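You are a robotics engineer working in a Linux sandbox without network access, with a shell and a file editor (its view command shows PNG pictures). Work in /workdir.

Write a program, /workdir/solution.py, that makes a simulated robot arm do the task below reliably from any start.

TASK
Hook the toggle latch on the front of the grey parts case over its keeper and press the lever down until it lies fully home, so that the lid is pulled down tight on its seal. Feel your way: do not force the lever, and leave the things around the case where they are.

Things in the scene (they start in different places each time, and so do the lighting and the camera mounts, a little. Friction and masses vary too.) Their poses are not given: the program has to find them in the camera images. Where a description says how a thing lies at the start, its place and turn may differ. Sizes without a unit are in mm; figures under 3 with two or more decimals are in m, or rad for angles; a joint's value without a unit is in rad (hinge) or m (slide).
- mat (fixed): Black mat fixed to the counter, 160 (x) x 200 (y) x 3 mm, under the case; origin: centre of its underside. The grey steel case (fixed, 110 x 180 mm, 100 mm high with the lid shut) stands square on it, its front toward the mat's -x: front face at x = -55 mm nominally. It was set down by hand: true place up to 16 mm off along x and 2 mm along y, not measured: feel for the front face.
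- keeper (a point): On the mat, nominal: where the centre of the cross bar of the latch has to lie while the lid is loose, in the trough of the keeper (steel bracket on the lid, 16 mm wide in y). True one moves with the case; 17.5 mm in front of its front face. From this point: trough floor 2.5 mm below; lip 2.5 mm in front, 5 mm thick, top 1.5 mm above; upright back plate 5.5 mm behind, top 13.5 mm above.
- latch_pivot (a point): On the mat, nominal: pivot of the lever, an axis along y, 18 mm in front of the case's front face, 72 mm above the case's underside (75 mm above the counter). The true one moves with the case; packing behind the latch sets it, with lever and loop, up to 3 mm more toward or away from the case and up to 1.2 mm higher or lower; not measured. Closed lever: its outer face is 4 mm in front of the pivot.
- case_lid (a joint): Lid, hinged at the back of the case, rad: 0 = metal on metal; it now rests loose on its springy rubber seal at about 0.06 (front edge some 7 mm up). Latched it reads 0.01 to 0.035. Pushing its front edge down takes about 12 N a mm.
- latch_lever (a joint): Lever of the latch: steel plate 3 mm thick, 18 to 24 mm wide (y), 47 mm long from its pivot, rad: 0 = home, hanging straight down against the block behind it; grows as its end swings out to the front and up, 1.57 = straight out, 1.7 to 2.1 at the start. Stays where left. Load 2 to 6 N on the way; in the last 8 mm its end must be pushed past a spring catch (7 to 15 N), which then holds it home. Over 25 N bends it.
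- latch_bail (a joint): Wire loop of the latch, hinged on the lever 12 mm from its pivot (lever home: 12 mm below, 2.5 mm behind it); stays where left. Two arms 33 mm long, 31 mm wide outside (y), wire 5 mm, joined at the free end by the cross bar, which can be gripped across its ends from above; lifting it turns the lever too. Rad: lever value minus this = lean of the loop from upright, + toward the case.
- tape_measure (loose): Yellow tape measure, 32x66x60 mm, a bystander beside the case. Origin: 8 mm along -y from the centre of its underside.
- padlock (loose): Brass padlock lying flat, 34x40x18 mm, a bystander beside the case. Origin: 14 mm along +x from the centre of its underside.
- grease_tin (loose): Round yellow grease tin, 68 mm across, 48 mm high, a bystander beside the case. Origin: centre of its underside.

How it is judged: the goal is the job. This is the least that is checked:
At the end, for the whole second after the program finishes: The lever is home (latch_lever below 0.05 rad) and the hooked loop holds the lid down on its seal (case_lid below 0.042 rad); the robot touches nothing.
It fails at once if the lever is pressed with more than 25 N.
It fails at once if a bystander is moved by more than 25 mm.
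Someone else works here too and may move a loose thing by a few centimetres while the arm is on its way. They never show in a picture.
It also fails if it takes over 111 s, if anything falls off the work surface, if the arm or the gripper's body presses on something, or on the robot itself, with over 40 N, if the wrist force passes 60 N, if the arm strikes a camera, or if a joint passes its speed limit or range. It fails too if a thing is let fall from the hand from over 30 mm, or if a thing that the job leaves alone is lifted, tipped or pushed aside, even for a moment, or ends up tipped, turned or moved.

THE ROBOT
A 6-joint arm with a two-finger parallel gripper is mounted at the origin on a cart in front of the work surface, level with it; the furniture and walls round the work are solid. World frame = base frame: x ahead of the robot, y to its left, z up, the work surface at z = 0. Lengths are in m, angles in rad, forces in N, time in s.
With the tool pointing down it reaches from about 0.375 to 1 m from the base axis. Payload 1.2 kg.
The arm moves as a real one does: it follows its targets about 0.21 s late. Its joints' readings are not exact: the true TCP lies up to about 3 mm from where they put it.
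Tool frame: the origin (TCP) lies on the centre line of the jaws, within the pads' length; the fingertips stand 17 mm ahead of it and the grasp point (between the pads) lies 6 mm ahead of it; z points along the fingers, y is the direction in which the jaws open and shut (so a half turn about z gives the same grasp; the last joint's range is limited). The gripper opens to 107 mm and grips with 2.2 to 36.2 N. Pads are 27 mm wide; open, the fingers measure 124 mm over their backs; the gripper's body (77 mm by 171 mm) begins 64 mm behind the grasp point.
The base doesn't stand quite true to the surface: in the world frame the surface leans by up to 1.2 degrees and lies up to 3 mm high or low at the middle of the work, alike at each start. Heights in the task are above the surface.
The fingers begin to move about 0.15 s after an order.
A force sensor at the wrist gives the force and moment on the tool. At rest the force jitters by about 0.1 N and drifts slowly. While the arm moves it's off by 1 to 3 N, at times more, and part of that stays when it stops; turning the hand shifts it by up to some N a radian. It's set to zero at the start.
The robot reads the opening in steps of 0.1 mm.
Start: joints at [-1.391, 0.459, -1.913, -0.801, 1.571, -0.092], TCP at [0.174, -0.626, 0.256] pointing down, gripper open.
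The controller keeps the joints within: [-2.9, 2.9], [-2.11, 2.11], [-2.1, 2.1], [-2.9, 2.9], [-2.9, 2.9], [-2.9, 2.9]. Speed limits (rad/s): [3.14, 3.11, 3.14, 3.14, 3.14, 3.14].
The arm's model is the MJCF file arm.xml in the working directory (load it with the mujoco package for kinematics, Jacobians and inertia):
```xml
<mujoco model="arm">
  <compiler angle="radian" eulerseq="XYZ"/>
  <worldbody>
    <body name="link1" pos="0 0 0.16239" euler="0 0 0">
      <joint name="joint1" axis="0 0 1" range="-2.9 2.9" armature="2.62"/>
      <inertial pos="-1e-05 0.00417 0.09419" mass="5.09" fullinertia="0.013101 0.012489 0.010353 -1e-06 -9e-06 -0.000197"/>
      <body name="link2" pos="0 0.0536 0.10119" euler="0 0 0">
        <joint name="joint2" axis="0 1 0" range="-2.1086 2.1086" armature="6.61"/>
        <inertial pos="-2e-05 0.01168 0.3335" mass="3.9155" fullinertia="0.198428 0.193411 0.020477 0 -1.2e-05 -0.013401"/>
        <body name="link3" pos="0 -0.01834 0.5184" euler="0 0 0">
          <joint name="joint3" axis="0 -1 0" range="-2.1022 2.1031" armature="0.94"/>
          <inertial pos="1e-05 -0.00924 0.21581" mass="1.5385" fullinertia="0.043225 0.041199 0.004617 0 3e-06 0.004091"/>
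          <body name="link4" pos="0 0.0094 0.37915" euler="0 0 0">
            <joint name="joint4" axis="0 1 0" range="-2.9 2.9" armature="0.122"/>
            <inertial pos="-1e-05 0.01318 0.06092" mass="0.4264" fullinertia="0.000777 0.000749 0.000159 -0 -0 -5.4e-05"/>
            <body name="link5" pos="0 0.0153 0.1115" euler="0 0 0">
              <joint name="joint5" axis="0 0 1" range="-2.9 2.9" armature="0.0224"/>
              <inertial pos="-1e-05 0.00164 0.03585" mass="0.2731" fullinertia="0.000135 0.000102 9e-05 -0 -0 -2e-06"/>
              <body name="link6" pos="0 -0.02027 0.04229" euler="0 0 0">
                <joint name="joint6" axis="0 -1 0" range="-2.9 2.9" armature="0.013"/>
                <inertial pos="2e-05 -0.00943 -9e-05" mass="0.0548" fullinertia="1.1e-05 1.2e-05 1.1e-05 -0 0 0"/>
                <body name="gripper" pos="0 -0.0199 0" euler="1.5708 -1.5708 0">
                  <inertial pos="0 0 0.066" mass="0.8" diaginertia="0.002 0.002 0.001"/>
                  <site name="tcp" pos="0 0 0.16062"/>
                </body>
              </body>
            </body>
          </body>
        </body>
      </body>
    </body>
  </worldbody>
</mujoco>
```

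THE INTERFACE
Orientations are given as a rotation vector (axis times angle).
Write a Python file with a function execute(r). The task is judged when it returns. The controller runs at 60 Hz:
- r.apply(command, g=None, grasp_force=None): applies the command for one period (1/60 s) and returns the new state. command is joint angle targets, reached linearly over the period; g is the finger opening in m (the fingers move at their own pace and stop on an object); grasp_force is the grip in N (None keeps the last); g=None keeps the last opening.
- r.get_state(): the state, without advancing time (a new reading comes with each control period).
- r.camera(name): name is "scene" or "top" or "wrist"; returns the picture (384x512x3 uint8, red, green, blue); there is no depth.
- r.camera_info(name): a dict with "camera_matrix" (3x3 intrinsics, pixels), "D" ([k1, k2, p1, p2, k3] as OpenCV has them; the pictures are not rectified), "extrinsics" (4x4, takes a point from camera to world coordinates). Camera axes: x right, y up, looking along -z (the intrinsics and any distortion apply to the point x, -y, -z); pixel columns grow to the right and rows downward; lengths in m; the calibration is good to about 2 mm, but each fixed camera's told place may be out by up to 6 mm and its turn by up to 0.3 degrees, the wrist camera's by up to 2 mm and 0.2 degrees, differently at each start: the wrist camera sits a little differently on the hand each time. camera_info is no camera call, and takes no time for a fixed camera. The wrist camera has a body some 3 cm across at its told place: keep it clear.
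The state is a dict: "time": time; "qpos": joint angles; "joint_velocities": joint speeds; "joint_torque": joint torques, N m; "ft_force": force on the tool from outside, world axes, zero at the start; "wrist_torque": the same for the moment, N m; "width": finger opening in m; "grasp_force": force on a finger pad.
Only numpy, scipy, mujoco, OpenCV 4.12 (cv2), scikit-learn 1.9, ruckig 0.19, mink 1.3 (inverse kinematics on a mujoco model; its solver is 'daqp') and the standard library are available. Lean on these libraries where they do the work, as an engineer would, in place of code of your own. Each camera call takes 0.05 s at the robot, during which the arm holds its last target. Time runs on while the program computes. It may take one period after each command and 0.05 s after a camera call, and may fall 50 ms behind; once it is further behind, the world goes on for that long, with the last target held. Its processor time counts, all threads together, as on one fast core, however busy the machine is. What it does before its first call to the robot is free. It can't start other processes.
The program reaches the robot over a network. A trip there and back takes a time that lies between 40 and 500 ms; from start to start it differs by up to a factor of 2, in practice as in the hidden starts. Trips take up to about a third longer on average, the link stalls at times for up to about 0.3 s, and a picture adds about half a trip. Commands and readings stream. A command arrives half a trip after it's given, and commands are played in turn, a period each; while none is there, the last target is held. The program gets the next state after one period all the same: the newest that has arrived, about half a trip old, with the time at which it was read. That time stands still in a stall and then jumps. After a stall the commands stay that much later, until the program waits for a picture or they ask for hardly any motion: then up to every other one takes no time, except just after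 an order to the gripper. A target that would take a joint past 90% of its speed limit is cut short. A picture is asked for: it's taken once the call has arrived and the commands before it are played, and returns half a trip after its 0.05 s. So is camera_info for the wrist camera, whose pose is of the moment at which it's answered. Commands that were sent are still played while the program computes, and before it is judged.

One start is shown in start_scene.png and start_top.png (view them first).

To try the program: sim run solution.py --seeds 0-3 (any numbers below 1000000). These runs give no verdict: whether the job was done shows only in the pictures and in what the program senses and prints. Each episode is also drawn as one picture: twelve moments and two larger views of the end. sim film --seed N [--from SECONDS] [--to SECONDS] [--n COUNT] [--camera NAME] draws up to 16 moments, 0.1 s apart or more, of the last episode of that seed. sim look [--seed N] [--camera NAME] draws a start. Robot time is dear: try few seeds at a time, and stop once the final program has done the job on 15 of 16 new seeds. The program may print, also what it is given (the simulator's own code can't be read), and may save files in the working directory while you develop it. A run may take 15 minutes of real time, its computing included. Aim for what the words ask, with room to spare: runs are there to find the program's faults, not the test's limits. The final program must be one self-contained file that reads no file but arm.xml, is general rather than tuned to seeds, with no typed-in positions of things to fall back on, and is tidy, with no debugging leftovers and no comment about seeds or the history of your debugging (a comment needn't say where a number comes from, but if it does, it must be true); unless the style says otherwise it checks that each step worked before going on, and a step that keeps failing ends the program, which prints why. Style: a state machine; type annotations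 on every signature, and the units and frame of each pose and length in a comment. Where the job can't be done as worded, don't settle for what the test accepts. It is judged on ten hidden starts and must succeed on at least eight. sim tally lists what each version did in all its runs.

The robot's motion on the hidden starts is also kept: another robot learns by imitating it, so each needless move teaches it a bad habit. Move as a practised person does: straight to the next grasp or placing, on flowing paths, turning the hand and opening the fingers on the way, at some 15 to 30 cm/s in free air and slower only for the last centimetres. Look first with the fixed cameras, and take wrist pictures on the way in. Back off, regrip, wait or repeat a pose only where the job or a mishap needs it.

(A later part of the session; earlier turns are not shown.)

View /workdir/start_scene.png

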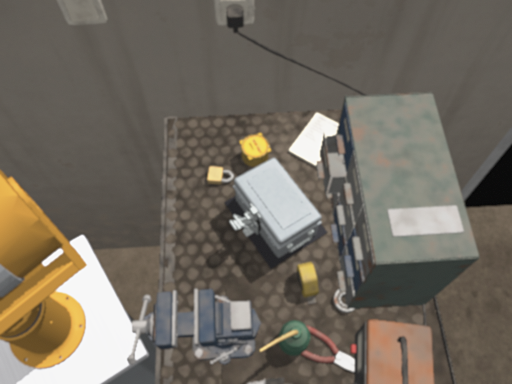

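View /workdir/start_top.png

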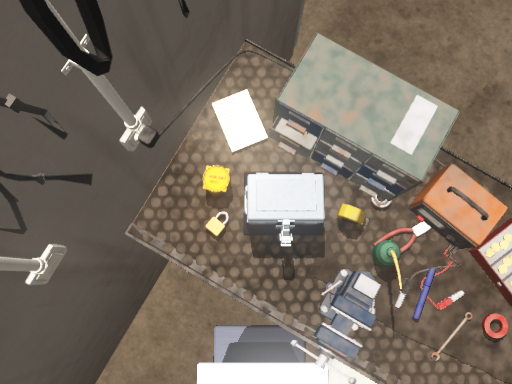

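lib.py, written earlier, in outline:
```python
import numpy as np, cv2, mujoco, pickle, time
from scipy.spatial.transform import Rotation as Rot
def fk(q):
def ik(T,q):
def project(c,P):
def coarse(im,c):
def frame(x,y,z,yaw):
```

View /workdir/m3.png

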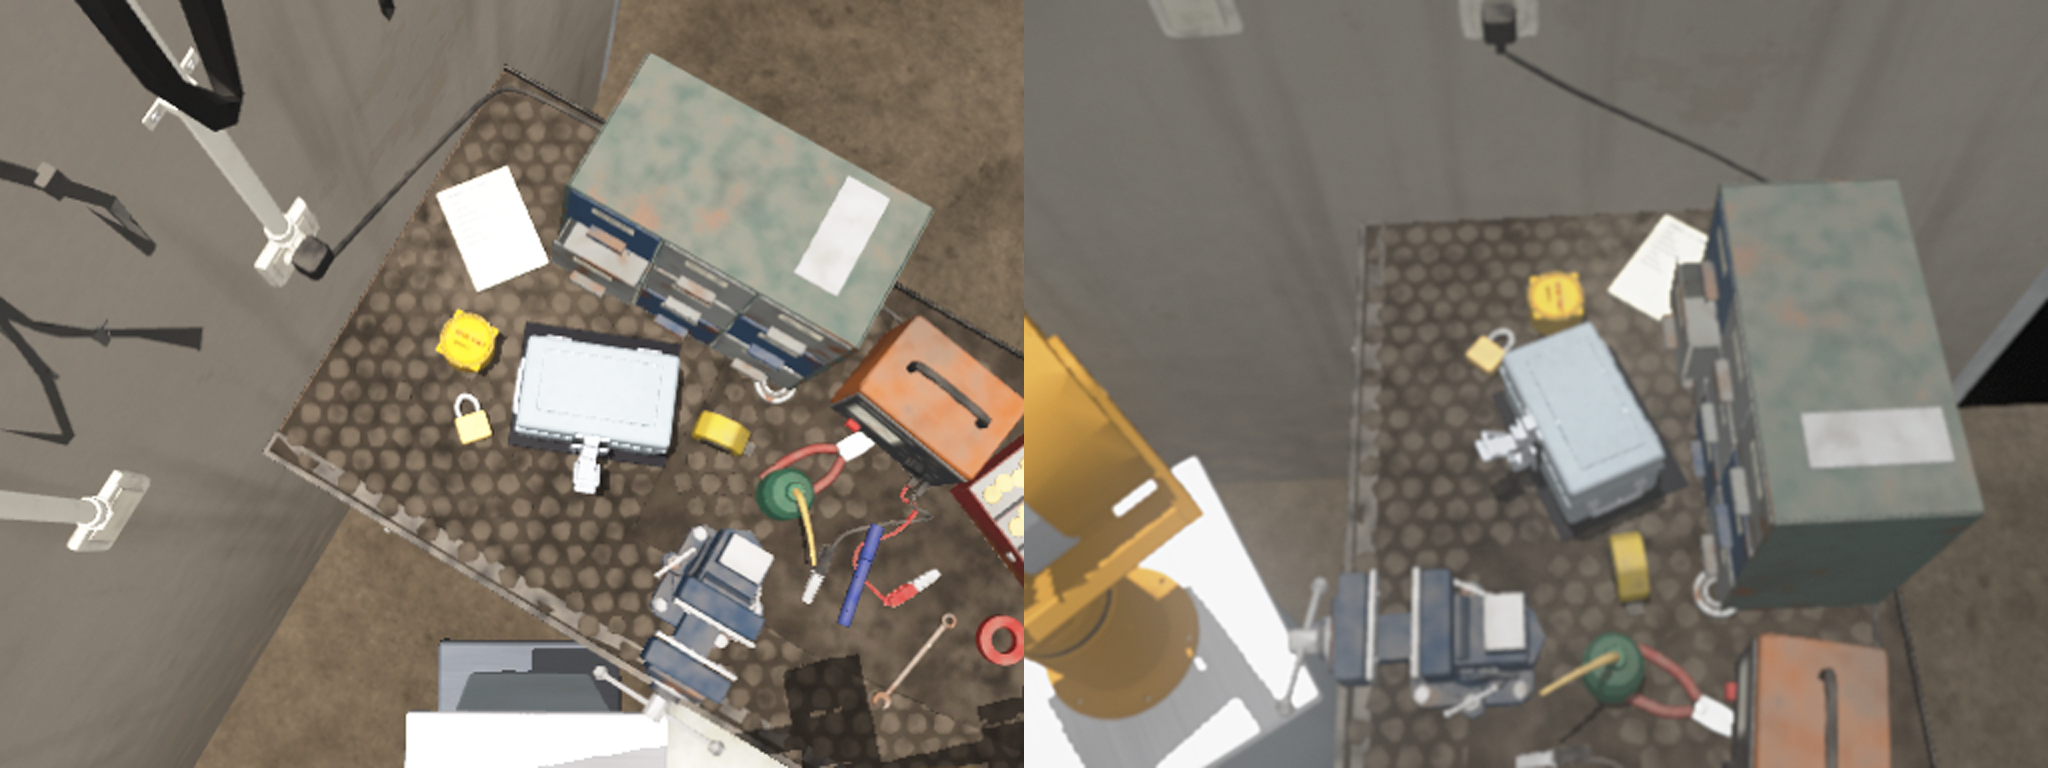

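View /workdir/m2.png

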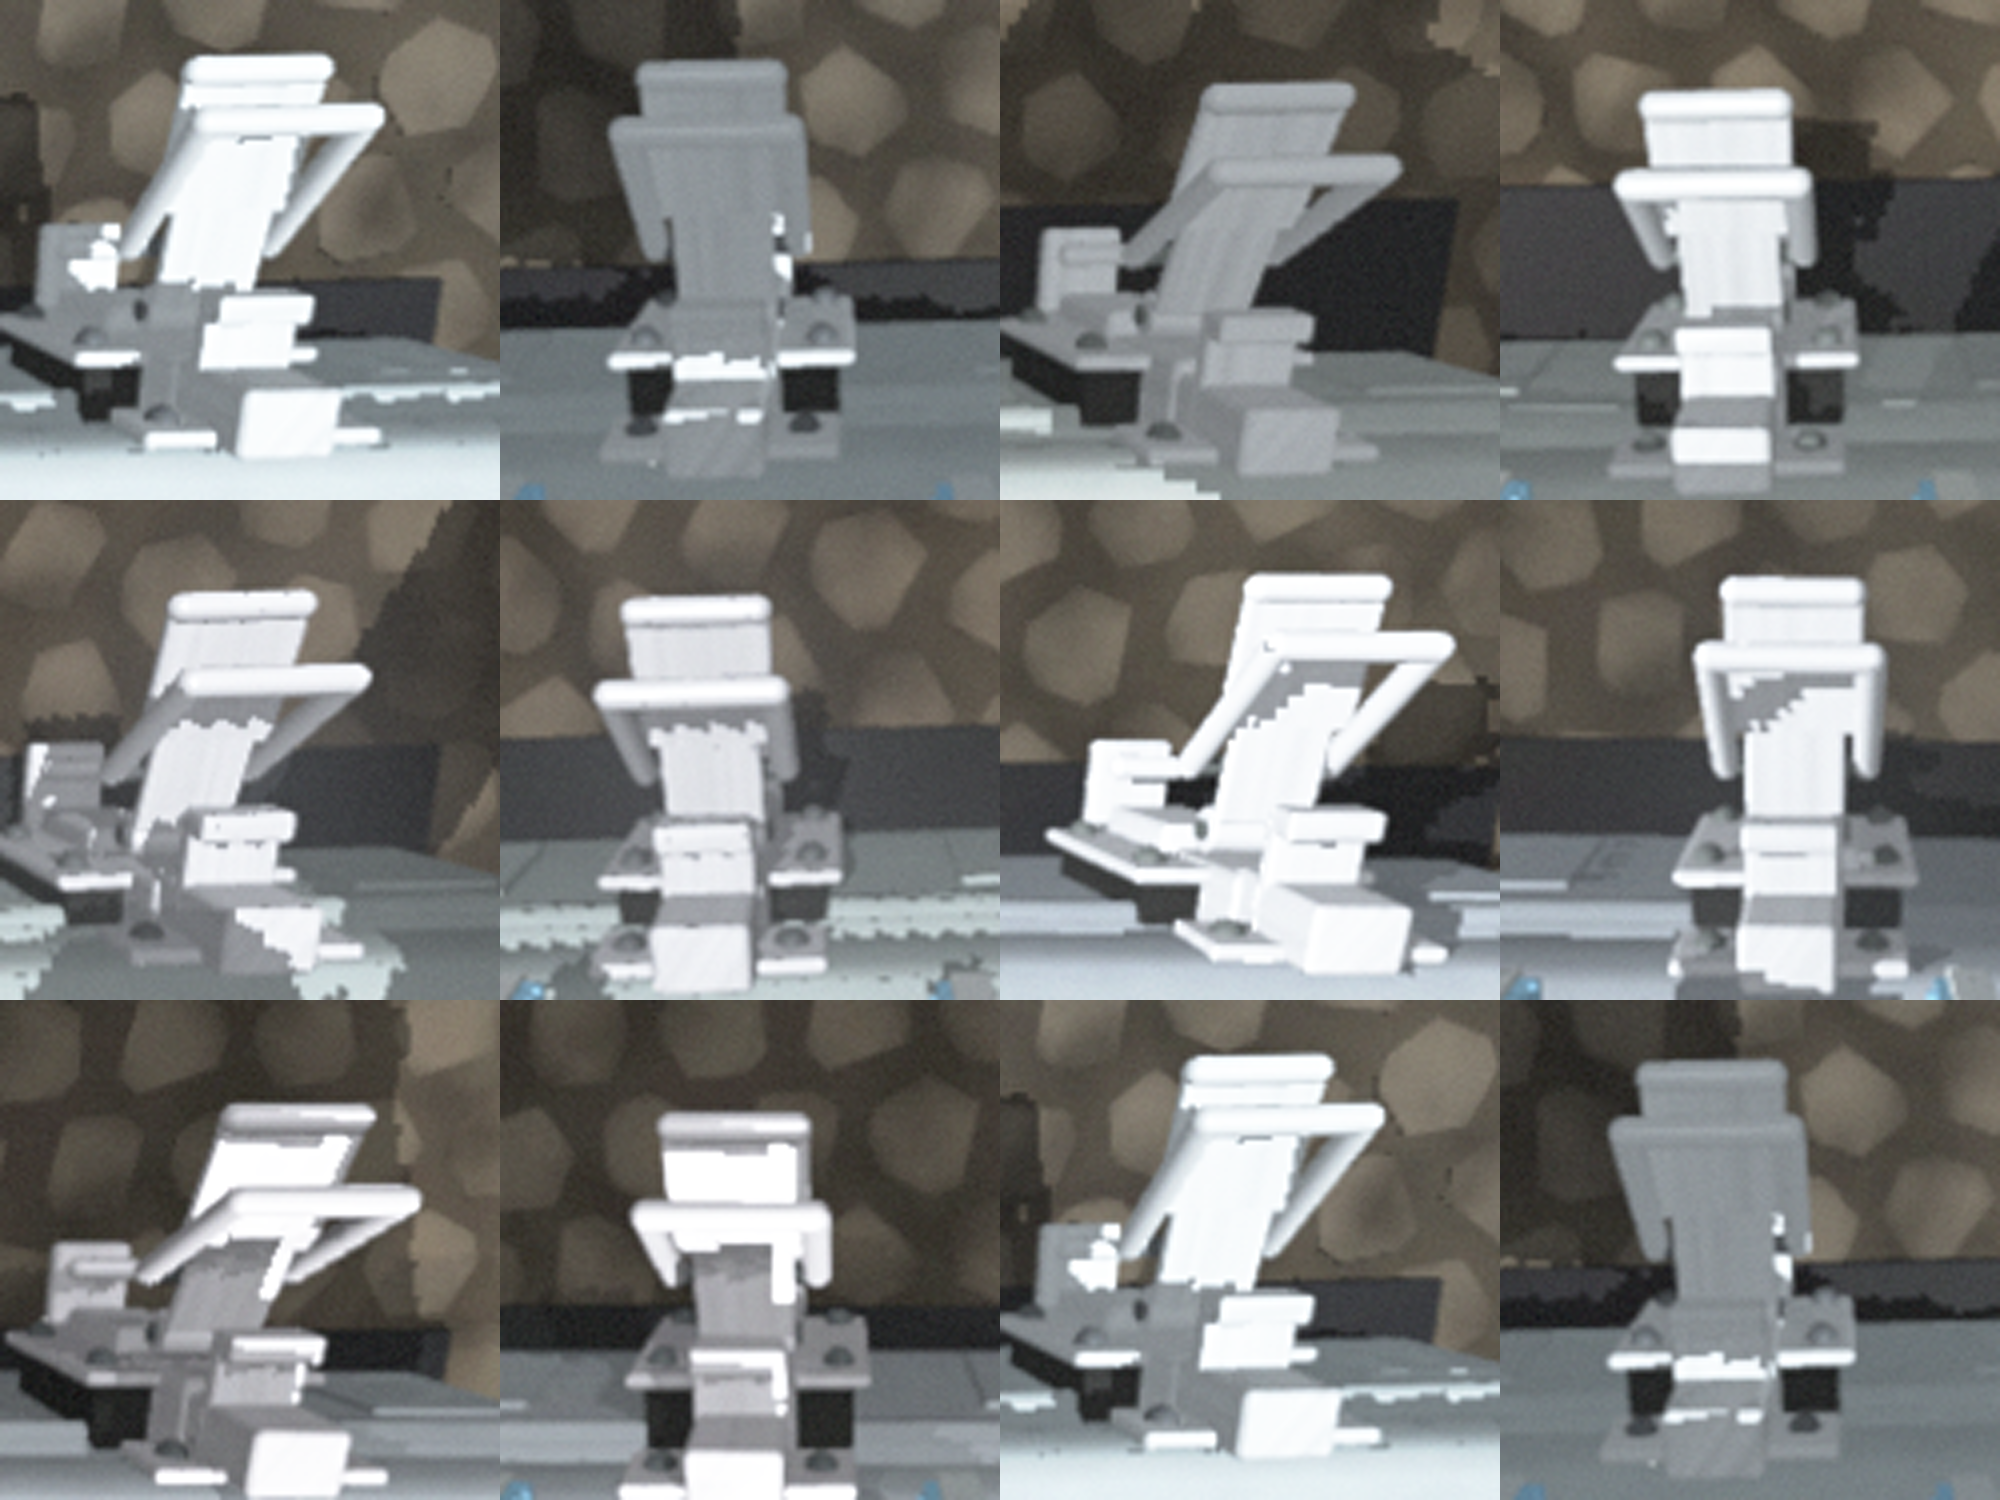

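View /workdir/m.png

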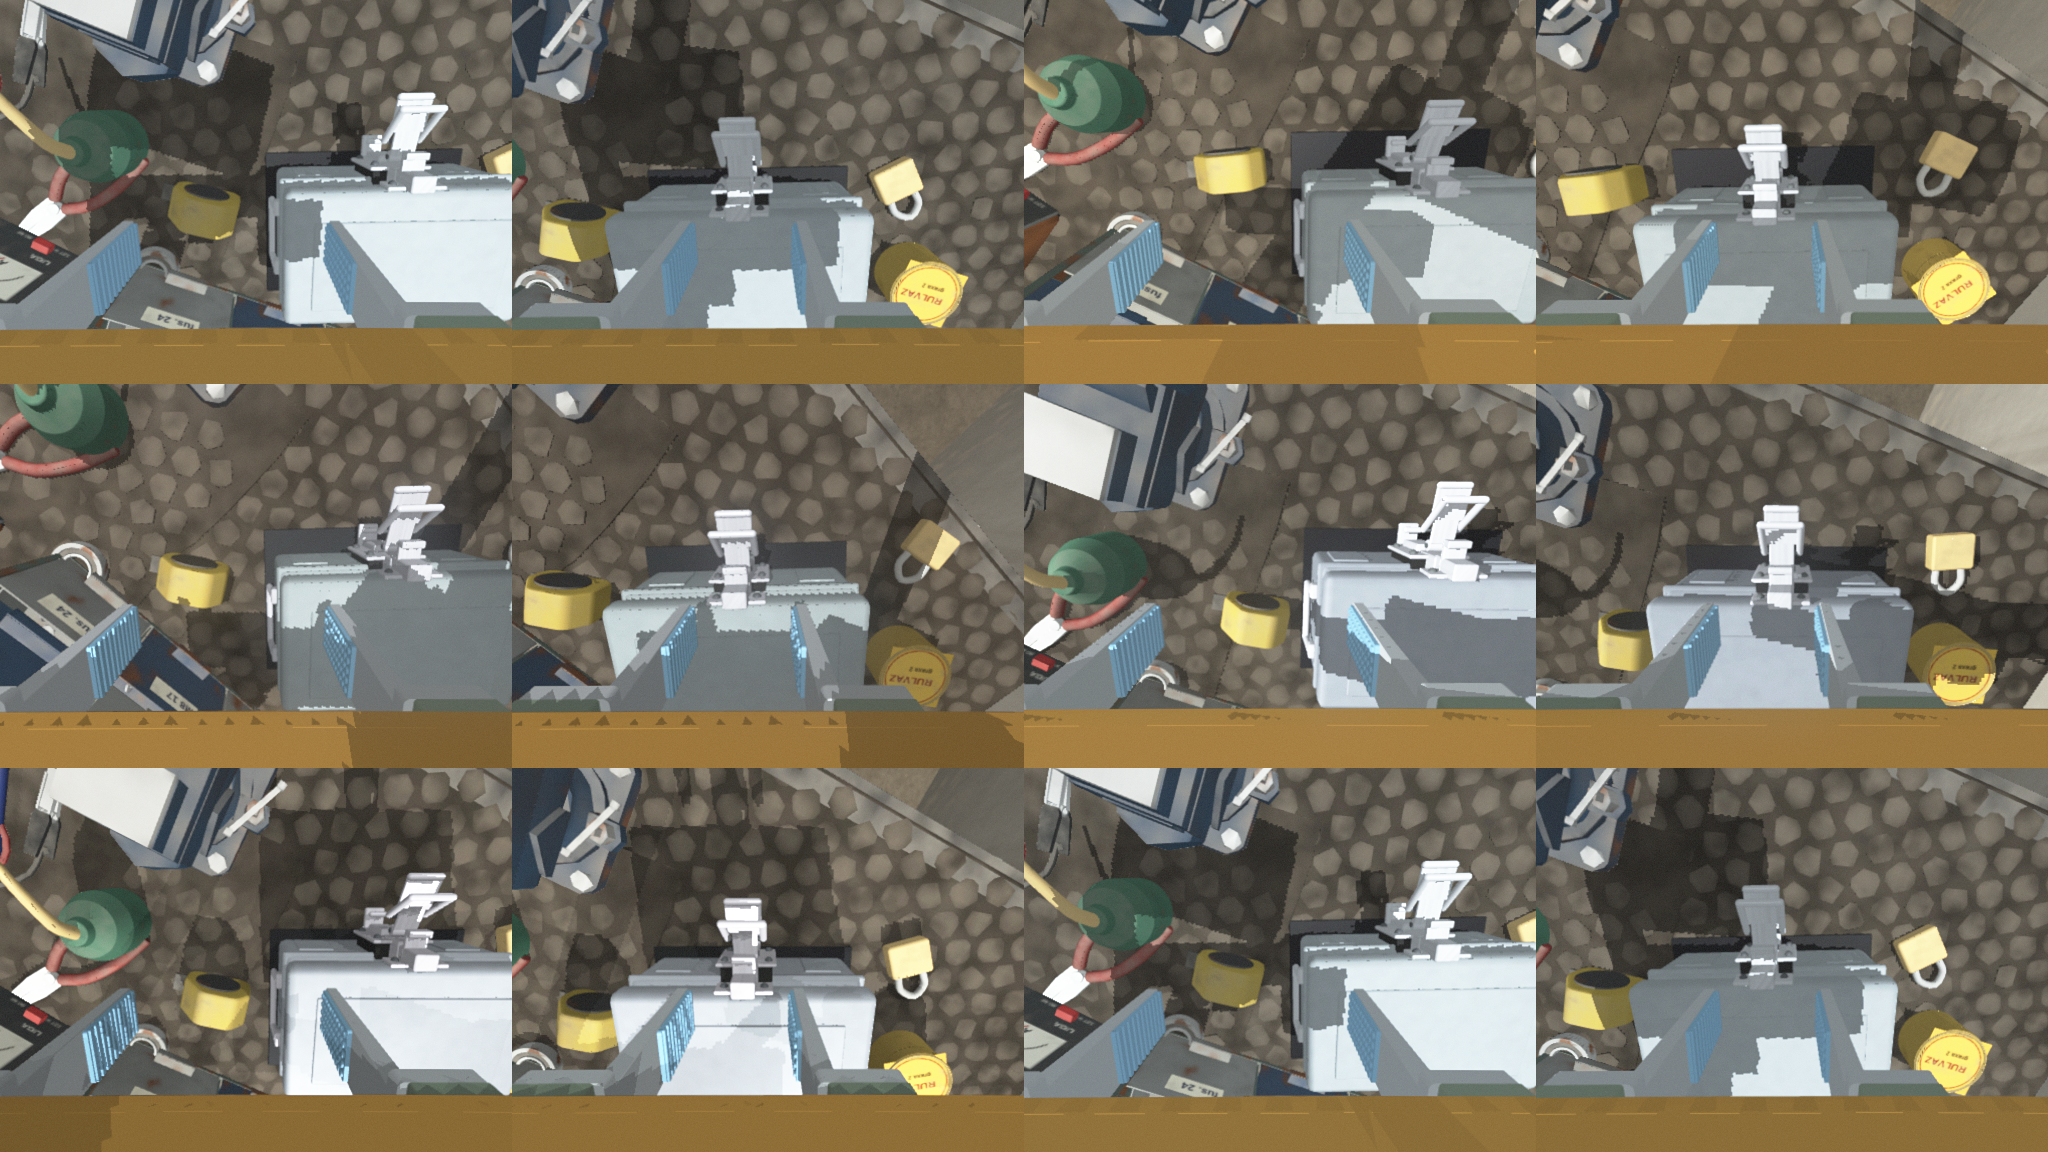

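```bash
cd /workdir; cat > t4.py <<'E'
from lib import *
import glob
from scipy.optimize import least_squares
o=pickle.load(open(glob.glob('d/p0*')[0],'rb'))
def tri(cs,us):
    s=least_squares(lambda p:np.concatenate([project(c,p)-u for c,u in zip(cs,us)]),[.5,0,.1]);return s.x,np.abs(s.fun).max()
for n,a,b in [('cab FL',(569,185),(1721,186)),('cab FR',(854,345),(1772,524)),('cab BL',(650,54),(1898,181)),('cab BR',(932,210),(1982,511)),('drawer',(553,255),(1677,266)),('drawer R',(632,295),(1690,352)),('spout',(813,562),(1542,692)),('can',(796,492),(1618,658)),('vice',(762,634),(1416,680)),('anvil',(773,555),(1524,648)),('charger',(918,316),(1886,650))]:
    print(n,*tri([o['top'][1],o['scene'][1]],[np.array(a)/2-.25,(np.array(b)-[1024,0])/2-.25]))
for s,off,pts in [(10,(1000,0),[('barL',(1222,172),(1628,184)),('barR',(1386,170),(1799,183)),('tipL',(1213,98),(1651,103)),('tipR',(1343,96),(1779,102)),('backtop FL',(1244,410),(1673,430)),('backtop FR',(1338,410),(1770,430)),('lip FL',(1222,316),(1677,329)),('plateL',(1078,366),(1616,366)),('rivet',(1163,432),(1648,443))]),
   (25,(0,1000),[('barL',(242,1205),(646,1218)),('barR',(406,1199),(817,1217)),('tipL',(233,1117),(670,1124)),('tipR',(363,1115),(798,1124)),('backtop FL',(254,1433),(687,1452)),('backtop FR',(350,1433),(784,1452)),('lip FL',(234,1337),(692,1352)),('kplateL',(156,1477),(620,1490))]),
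   (14,(0,500),[('barL',(192,684),(608,695)),('barR',(356,677),(777,691)),('tipL',(180,605),(632,611)),('tipR',(306,602),(759,608)),('backtop FL',(223,912),(655,928)),('backtop FR',(320,909),(751,926)),('plateL',(62,884),(599,882))])]:
    v=pickle.load(open(f'd/v_{s}.pkl','rb'));F=v['F'];cs=[w[1] for w in v['w']]
    cen=[project(c,(F@[-.03,0,.085,1])[:3]).round() for c in cs]
    for n,a,b in pts:
        p,e=tri(cs,[cen[0]+(np.array(a)-off-249.5)/4,cen[1]+(np.array(b)-off-[500,0]-249.5)/4]);print(s,n,(np.linalg.inv(F)@np.r_[p,1])[:3].round(4)*1000,round(e,2))
q0=np.array([-1.391, 0.459, -1.913, -0.801, 1.571, -0.092])
F=frame(.582,.022,0,-.209)@frame(-.055,0,0,0)
q1=ik(tool(F,[.02,-.13,.16]),[0,.5,-1.9,2.3,-1.57,0])
for s in np.linspace(.5,1,11):
    q=q0+(q1-q0)*s;q[1]-=.18*np.sin(np.pi*s);T=fk(q);print(s,D.xpos[4],D.xpos[5],D.xpos[6])
E
python t4.py
```

```text
cab FL [ 0.7175 -0.0251  0.304 ] 1.067627313033526
cab FR [ 0.5514 -0.3147  0.2886] 2.443069243114792
cab BL [ 0.8647 -0.1119  0.3011] 0.44137141746347197
cab BR [ 0.6942 -0.4     0.3008] 1.0535024013081227
drawer [ 0.6844 -0.0151  0.1777] 1.4155932910448001
drawer R [ 0.6384 -0.1043  0.1697] 0.6515935061732705
spout [ 0.333  -0.3034  0.1464] 2.079259785999625
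can [ 0.4179 -0.306   0.074 ] 0.9014207254937219
vice [ 0.2482 -0.2383  0.1666] 5.639806850928267
anvil [ 0.3409 -0.2604  0.1394] 1.9993137956664668
charger [ 0.6204 -0.4425  0.1324] 0.7928472301945249
10 barL [-44.5 -17.  105.6] 0.28
10 barR [-44.6   9.8 104.7] 0.41
10 tipL [-56.2 -14.6  94.3] 0.16
10 tipR [-56.4   6.4  95.4] 0.16
10 backtop FL [ -5.9 -10.7 111. ] 0.81
10 backtop FR [ -5.8   4.9 110.8] 0.83
10 lip FL [-20.  -10.9 100.3] 0.69
10 plateL [ -6.9 -25.8  77.9] 0.34
10 rivet [  1.3 -17.1  97.4] 0.59
25 barL [-39.5 -14.4 108.2] 0.2
25 barR [-39.9  12.2 107.4] 0.84
25 tipL [-53.  -11.8  96.4] 0.27
25 tipR [-53.2   9.   97.5] 0.4
25 backtop FL [ -2.3  -8.9 111.8] 0.63
25 backtop FR [ -2.4   6.7 112. ] 0.62
25 lip FL [-16.4  -9.  101.4] 0.87
25 kplateL [  7.  -21.3 105.6] 0.29
14 barL [-42.6 -21.  104.4] 0.22
14 barR [-43.4   5.7 103.9] 0.58
14 tipL [-55.  -18.8  91.9] 0.42
14 tipR [-55.4   2.3  92.1] 0.36
14 backtop FL [ -5.9 -14.2 110.9] 0.29
14 backtop FR [ -6.5   1.4 111.5] 0.38
14 plateL [ -4.1 -29.4  80. ] 0.05
0.5 [ 0.4027 -0.3866  0.5197] [ 0.4274 -0.3914  0.41  ] [ 0.4173 -0.4105  0.3684]
0.55 [ 0.4307 -0.3716  0.5154] [ 0.4432 -0.3625  0.4039] [ 0.4318 -0.3794  0.3617]
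0.6 [ 0.4589 -0.3553  0.5082] [ 0.4574 -0.3333  0.3979] [ 0.4445 -0.3477  0.3551]
0.65 [ 0.4872 -0.3376  0.4983] [ 0.4703 -0.3042  0.3921] [ 0.4557 -0.3156  0.3491]
0.7 [ 0.5154 -0.3181  0.4856] [ 0.4825 -0.2754  0.3868] [ 0.4655 -0.2833  0.3438]
0.75 [ 0.5432 -0.2967  0.4702] [ 0.4942 -0.247   0.382 ] [ 0.4742 -0.2511  0.3397]
0.8 [ 0.5703 -0.2733  0.4522] [ 0.506  -0.2191  0.3775] [ 0.4823 -0.2193  0.337 ]
0.8500000000000001 [ 0.5963 -0.2477  0.4319] [ 0.5182 -0.1917  0.3734] [ 0.4904 -0.1881  0.3358]
0.9 [ 0.6207 -0.2199  0.4097] [ 0.5313 -0.1646  0.3694] [ 0.4991 -0.1575  0.3361]
0.95 [ 0.6431 -0.1899  0.3858] [ 0.5456 -0.1376  0.3653] [ 0.509  -0.1275  0.3378]
1.0 [ 0.6632 -0.1579  0.3608] [ 0.5612 -0.1104  0.3608] [ 0.5208 -0.0979  0.3405]
```

```bash
cd /workdir; cat > t5.py <<'E'
from lib import *
B=[]
for s in (0,14,20,25):
    v=pickle.load(open(f'd/v_{s}.pkl','rb'));row=[]
    for im,c,st,q in v['w']:
        T=fk(st['qpos']);X=np.linalg.inv(T)@c['extrinsics'];print(s,st['width'],X[:3,3],cv2.Rodrigues(X[:3,:3])[0].ravel(),c['camera_matrix'][[0,0,1],[0,2,2]])
        for sg in(-1,1):
            P=np.array([[x,sg*st['width']/2,z,1] for x,z in[(.0135,-.005),(.0135,.017),(-.0135,.017),(-.0135,-.005)]])@T.T
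            u=project(c,P[:,:3]);o=(u.mean(0)-[40,45]).astype(int)
            z=cv2.resize(im[o[1]:o[1]+105,o[0]:o[0]+80,::-1],None,fx=4,fy=4,interpolation=cv2.INTER_CUBIC)
            cv2.polylines(z,[((u-o+.5)*4).astype('i4')],True,(0,0,255));row.append(z)
    B.append(np.hstack(row))
cv2.imwrite('m.png',np.vstack(B))
L=v['log'];t=np.array([s['time'] for c,s in L]);f=np.array([s['ft_force'] for c,s in L])
for i in range(200,len(L),4):print(i,round(t[i],3),(fk(L[i][0])[:3,3]-fk(L[i][1]['qpos'])[:3,3])*1000,f[i],round(L[i][1]['width'],4))
E
python t5.py
```

View /workdir/m.png

```text
0 0.10678499999999999 [ 0.0726  0.0162 -0.14  ] [2.0775 2.0782 0.2813] [292.7492 257.0974 189.8995]
0 0.055031 [ 0.0726  0.0162 -0.14  ] [2.0774 2.0782 0.2813] [292.7492 257.0974 189.8995]
14 0.10678499999999999 [ 0.0726  0.0162 -0.14  ] [2.0775 2.0782 0.2813] [292.7492 257.0974 189.8995]
14 0.055031 [ 0.0726  0.0162 -0.14  ] [2.0774 2.0782 0.2813] [292.7492 257.0974 189.8995]
20 0.10678499999999999 [ 0.0726  0.0162 -0.14  ] [2.0775 2.0782 0.2813] [292.7492 257.0974 189.8995]
20 0.055031 [ 0.0726  0.0162 -0.14  ] [2.0774 2.0782 0.2813] [292.7492 257.0974 189.8995]
25 0.10678499999999999 [ 0.0726  0.0162 -0.14  ] [2.0775 2.0782 0.2813] [292.7492 257.0974 189.8995]
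25 0.055031 [ 0.0726  0.0162 -0.14  ] [2.0775 2.0782 0.2813] [292.7492 257.0974 189.8995]
200 3.783 [  8.4359 113.9406 -25.016 ] [ 0.1542  1.4424 -0.8236] 0.1068
204 3.85 [  5.055  102.5731 -17.7858] [-0.2509  0.6306 -0.064 ] 0.1068
208 3.917 [  2.715   90.7343 -11.9835] [ 0.1157 -0.3626 -0.9357] 0.1068
212 3.983 [ 1.176  78.7859 -7.5351] [ 0.2415  0.7259 -1.0626] 0.1068
216 4.05 [ 0.2232 67.0392 -4.3047] [ 0.6126  0.8435 -0.0427] 0.1068
220 4.108 [-0.2751 57.5444 -2.3095] [0.3062 0.6718 0.1321] 0.1068
224 4.158 [-0.5246 49.8878 -1.1187] [-0.3975  0.1864  1.2411] 0.1068
228 4.258 [-0.6971 34.1004  0.0282] [-0.344   0.9134  0.6635] 0.1068
232 4.275 [-0.7106 32.4217  0.1602] [-0.0553  0.8763  0.5639] 0.1068
236 4.383 [-0.6541 19.209   0.2608] [-0.2774  0.1153  0.6488] 0.1068
240 4.45 [-0.5281 13.131   0.1583] [-0.1317  0.9433  0.6899] 0.1068
244 4.508 [-0.4058  9.044   0.0928] [0.2088 0.3571 0.1546] 0.1068
248 4.592 [-0.2493  4.9397  0.0236] [0.11   0.5585 0.328 ] 0.1068
252 4.65 [-0.1665  3.0777 -0.0237] [-0.2401  0.5426  0.2162] 0.1068
256 4.7 [-0.1135  2.0032 -0.0614] [-0.381   0.2379  0.272 ] 0.1068
260 4.783 [-0.0577  0.9817 -0.1203] [-0.0716  0.5592  0.267 ] 0.1068
264 4.825 [-0.0387  0.7022 -0.1422] [-0.1214  0.4446  0.1941] 0.1068
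268 5.408 [ 0.0317  0.3751 -0.0453] [-0.2932  0.4735  0.051 ] 0.1068
272 5.525 [ 0.2233  2.5956 -0.2174] [-0.2201  0.563   0.2841] 0.1068
276 5.592 [ 0.6283  7.8072 -0.6356] [-0.2383  0.3629  0.1099] 0.1068
280 5.65 [ 1.16   16.4056 -1.3242] [-0.1715  0.4448  0.1497] 0.1068
284 5.725 [ 1.6136 28.191  -2.2611] [-0.0516  0.4688  0.1753] 0.1068
288 5.758 [ 1.7221 42.4905 -3.3852] [-0.0108  0.4487  0.2158] 0.1068
292 5.842 [ 1.0857 57.6884 -4.6011] [-0.1836  0.1575  0.3526] 0.0968
296 5.892 [-0.0742 72.5195 -5.5406] [-0.5498 -0.017   0.2713] 0.0873
300 5.992 [-1.9732 80.9884 -5.4824] [-0.2246  0.0536  0.0388] 0.0668
304 6.05 [-4.2139 87.6516 -5.9027] [-0.76    0.5685 -0.282 ] 0.0585
308 6.108 [-6.4783 89.5015 -6.1373] [-0.7879  0.0726  0.2347] 0.056
312 6.192 [-8.298  81.1915 -5.7055] [-0.1822  1.0208  0.5767] 0.0551
316 6.25 [-9.0873 73.1497 -5.1659] [0.2833 0.9492 0.2112] 0.055
320 6.317 [-8.7617 59.9276 -4.2383] [-0.1289  0.2439 -0.0601] 0.055
324 6.392 [-7.3615 43.5732 -3.1087] [0.2456 0.619  0.1348] 0.055
328 6.433 [-6.3509 35.0336 -2.5342] [0.312 0.612 0.876] 0.055
332 6.517 [-4.2183 20.457  -1.5764] [-0.1     0.2358  0.1266] 0.055
336 6.583 [-2.7165 11.8505 -1.0091] [-0.0497  0.4439 -0.2517] 0.055
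340 6.642 [-1.7248  6.7741 -0.6574] [-0.2835  0.3391 -0.098 ] 0.055
344 6.708 [-0.9856  3.4033 -0.379 ] [-0.308   0.5602  0.6004] 0.055
348 6.783 [-0.5253  1.6902 -0.1546] [-0.4528  0.5557  0.1141] 0.055
```

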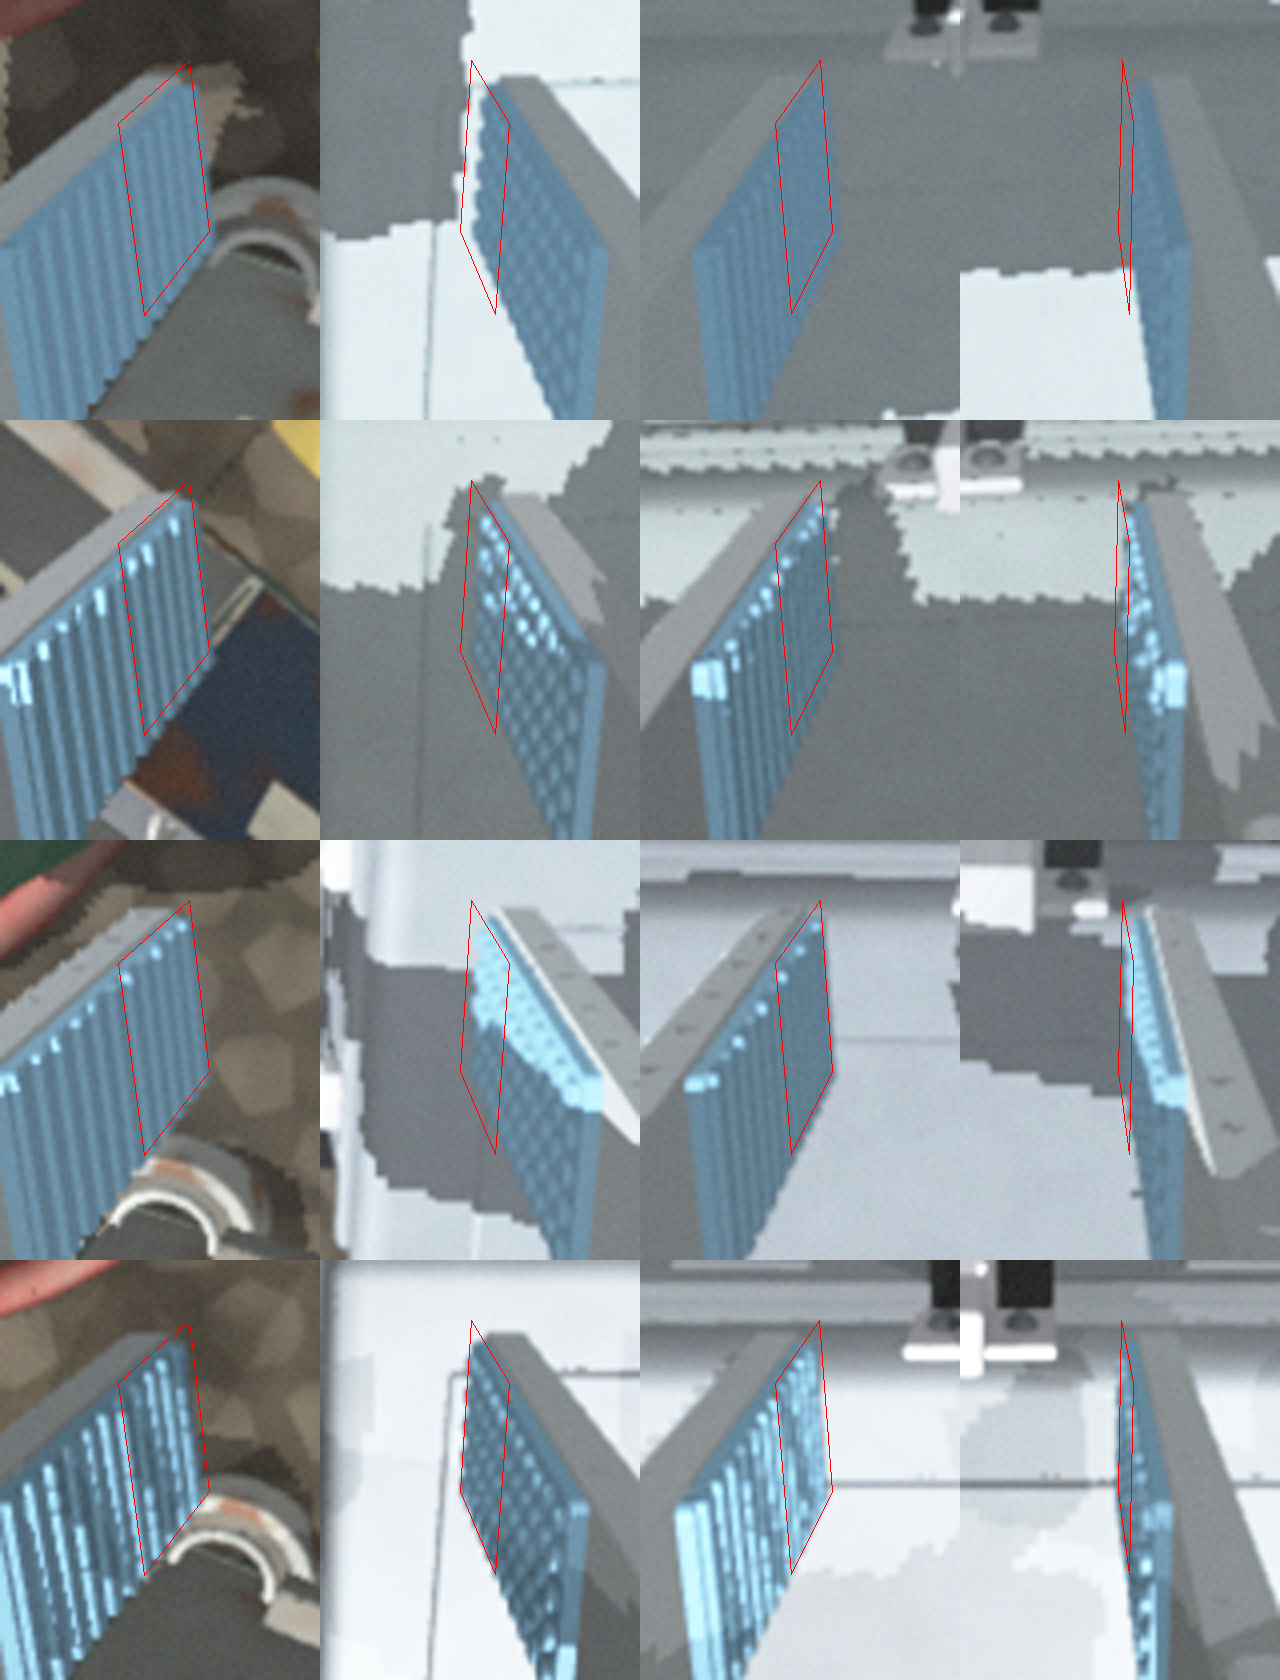

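```bash
cd /workdir; cat > t6.py <<'E'
from lib import *
from scipy.optimize import minimize
S=(0,10,14,20,25)
V=[pickle.load(open(f'd/v_{s}.pkl','rb')) for s in S]
from scipy.ndimage import map_coordinates
def look(f,u):return map_coordinates(f,[u[...,1],u[...,0]],order=1,mode='nearest')
def blue(im):
    a=im.astype('f4');return cv2.GaussianBlur(np.clip(((a[...,2]-a[...,0])-12)/45,0,1),(0,0),1.0)
W=[]
for v in V:
    w=[]
    for im,c,st,q in v['w']:
        c=dict(c);c['extrinsics']=np.linalg.inv(fk(st['qpos']))@c['extrinsics'];w.append((blue(im),c,st['width'],im))
    W.append(w)
def outline(c,w,sg,g,off):
    a,b,z0,t=g
    P=np.array([[sx*h,sg*(w*500+y),z] for sx in(-1,1) for h,z in((a,17),(b,z0)) for y in(0,t)])
    u=project(c,(P-off)/1000);h=u[cv2.convexHull(u.astype('f4'),returnPoints=False).ravel()];return h
def sc(w,g,off):
    s=0
    for f,c,wd,_ in w:
        for sg in(-1,1):
            h=outline(c,wd,sg,g,off);e=np.roll(h,-1,0)-h;L=np.linalg.norm(e,axis=1);n=np.c_[e[:,1],-e[:,0]]/L[:,None]
            p=h+e*np.linspace(.1,.9,12)[:,None,None];s+=((look(f,p-n*1.2)-look(f,p+n*1.2)).mean(0)*L).sum()/L.sum()
    return s/4
g=np.array([11,13,-28,2.5]);O=np.zeros((5,3))
for i in range(5):O[i]=minimize(lambda o:-sc(W[i],g,o),O[i],method='Powell').x
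x=minimize(lambda x:-sum(sc(W[i],x[:4],x[4+3*i:7+3*i]) for i in range(5)),np.r_[g,O.ravel()],method='BFGS',options=dict(eps=.01)).x
g=x[:4];O=x[4:].reshape(5,3);print(g,O,[sc(W[i],g,O[i]) for i in range(5)])
for i in range(5):print([minimize(lambda o:-sc([w],g,o),np.zeros(3),method='BFGS',options=dict(eps=.01)).x for w in W[i]])
E
python t6.py
cat > t7.py <<'E'
from lib import *
from scipy.optimize import minimize
from scipy.ndimage import map_coordinates
S=(0,10,14,20,25)
V=[pickle.load(open(f'd/v_{s}.pkl','rb')) for s in S]
def look(f,u):return map_coordinates(f,[u[...,1],u[...,0]],order=1,mode='nearest')
def steel(im):
    a=im.astype('f4');return cv2.GaussianBlur(np.clip((np.minimum(a[...,2],2*a[...,2]-a[...,0])-50)/110,0,1),(0,0),.7)
def caps(p,g):
    x,y,z,th,ph,yaw=p
    def L(l,n,yy):return np.array([-l*np.sin(th)+n*np.cos(th),yy,-l*np.cos(th)-n*np.sin(th)])
    b=33*np.array([np.sin(ph),0,np.cos(ph)])
    C=[(L(g[0],g[1],-g[2]),L(g[0],g[1],g[2]),g[3]),(L(12,2.5,-13)+b,L(12,2.5,13)+b,2.5)]
    for s in(-1,1):C+=[(L(12,2.5,13*s),L(12,2.5,13*s)+b,2.5),(L(26,-2.5,10.5*s),L(43,-2.5,10.5*s),g[4]),(L(8,-2.5,7.5*s),L(18,-2.5,7.5*s),g[4])]
    R=Rot.from_euler('z',yaw).as_matrix()
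    return np.array([[c[0],c[1]] for c in C])@R.T+[x,y,z],np.array([c[2] for c in C])
ang=np.r_[np.full(8,90),[45,0,-45],np.full(8,-90),[-135,180,135]]*np.pi/180;al=np.r_[np.linspace(0,1,8),1,1,1,np.linspace(1,0,8),0,0,0]
def out(c,F,C,r):
    P=C/1000@F[:3,:3].T+F[:3,3];u=project(c,P);E=c['extrinsics'];d=-(P-E[:3,3])@E[:3,2]
    e=u[:,1]-u[:,0];t=e/np.linalg.norm(e,axis=1)[:,None];n=t*np.cos(ang)[:,None,None]+t[:,::-1]*[1,-1]*np.sin(ang)[:,None,None]
    return u[:,0]+e*al[:,None,None]+n*(r*.2927/d.mean(1))[:,None],n
def sc(v,p,g):
    C,r=caps(p,g);s=0
    for f,w in zip(v['f'],v['w']):
        u,n=out(w[1],v['F'],C,r);s+=(look(f,u-n)-look(f,u+n)).clip(0).mean()
    return s/2
g=np.array([45,-2.5,10.5,2.2,1.6]);sca=np.array([1,1,1,.03,.03,.03]);P=[]
for v in V:
    v['f']=[steel(w[0]) for w in v['w']]
    G=np.stack(np.meshgrid(np.arange(-80,-35,1.),np.arange(-20,20,1.),np.arange(70,110,1.)),-1).reshape(-1,3);tot=0
    for f,w in zip(v['f'],v['w']):
        F=v['F'];c0=np.array([-60,0,90.]);u,n=out(w[1],F,np.array([[c0-[0,10.5,0],c0+[0,10.5,0]]]),np.array([2.2]))
        pr=lambda X:project(w[1],X/1000@F[:3,:3].T+F[:3,3])
        U=u-pr(c0)+pr(G);tot=tot+(look(f,U-n)-look(f,U+n)).mean(0)
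    tip=G[tot.argmax()];c=[]
    for th in np.arange(1.6,2.25,.05):
        for ph in np.arange(-1.3,.2,.05):
            p=np.array([0,0,0,th,ph,0.]);p[:3]=tip-caps(p,g)[0][0].mean(0);c.append((sc(v,p,g),p))
    p=max(c,key=lambda a:a[0])[1];r=minimize(lambda x:-sc(v,x*sca,g),p/sca,method='BFGS',options=dict(eps=.01));print(tip,r.x*sca,r.fun);P.append(r.x)
x=minimize(lambda x:-sum(sc(V[i],x[5+6*i:11+6*i]*sca,x[:5]) for i in range(5)),np.r_[g,np.ravel(P)],method='BFGS',options=dict(eps=.01)).x
g=x[:5];P=x[5:].reshape(5,6)*sca;print(g);print(P,[sc(V[i],P[i],g) for i in range(5)])
B=[]
for v,p in zip(V,P):
    for im,c,*_ in v['w']:
        o=project(c,(v['F']@[-.03,0,.085,1])[:3]).round();z=cv2.resize(cv2.getRectSubPix(im[...,::-1].copy(),(125,125),tuple(o)),None,fx=4,fy=4,interpolation=cv2.INTER_CUBIC)
        for u in out(c,v['F'],*caps(p,g))[0].reshape(-1,2):cv2.circle(z,tuple(((u-o)*4+250).astype(int).tolist()),1,(0,0,255),-1)
        B.append(z[:350])
B+=B[:2];cv2.imwrite('m2.png',np.vstack([np.hstack(B[i:i+4]) for i in range(0,12,4)]))
E
python t7.py
```

View /workdir/m2.png

```text
[ 12.5041  12.2615 -28.879    2.7186] [[ 1.758  -1.4459  2.1385]
 [ 1.8529  0.4615  0.5978]
 [ 1.4329 -1.2345  1.8389]
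 [ 0.5608 -0.8431  2.1355]
 [ 1.6482  0.4379  1.896 ]] [np.float64(0.6361321681063862), np.float64(0.6483734757752044), np.float64(0.5900990133198913), np.float64(0.5739841201234631), np.float64(0.6071215992035974)]
[array([ 1.7027, -1.4866,  2.1471]), array([ 1.8896, -1.3995,  1.971 ])]
[array([1.8178, 0.4211, 0.6554]), array([1.9477, 0.5081, 0.4482])]
[array([ 1.3647, -1.2596,  1.8689]), array([ 1.5361, -1.2002,  1.757 ])]
[array([ 0.5638, -0.8706,  2.1499]), array([ 0.5951, -0.7996,  2.0201])]
[array([1.6065, 0.4005, 1.9312]), array([1.672 , 0.4765, 1.8509])]
[-61.  -6.  91.] [-17.6649  -5.0522  77.3673   1.7863  -0.755    0.0128] -0.19441614
[-57.  -4.  96.] [-16.6724  -3.5774  74.118    1.9951  -0.5134   0.0135] -0.23709525
[-55.  -8.  91.] [-13.497   -7.3612  75.3623   1.8899  -0.5565   0.0231] -0.19884439
[-58.   8.  85.] [-14.0861   7.0697  76.9919   1.7024  -0.7368  -0.0087] -0.2128911
[-53.  -1.  97.] [-13.2858  -1.4803  75.9321   2.0037  -0.466   -0.0008] -0.25185162
[44.5358 -4.6841 10.4885  2.1199  1.9248]
[[-18.6156  -4.6774  77.1445   1.7758  -0.7182   0.024 ]
 [-17.0753  -3.5397  74.8175   1.953   -0.4991   0.0119]
 [-14.0943  -7.2414  75.9608   1.8542  -0.5401   0.0246]
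 [-14.7108   7.1899  76.91     1.6865  -0.718   -0.0093]
 [-13.4924  -1.4466  77.0136   1.9466  -0.4576  -0.002 ]] [np.float32(0.1997615), np.float32(0.24045502), np.float32(0.20285673), np.float32(0.22144815), np.float32(0.26024187)]
```

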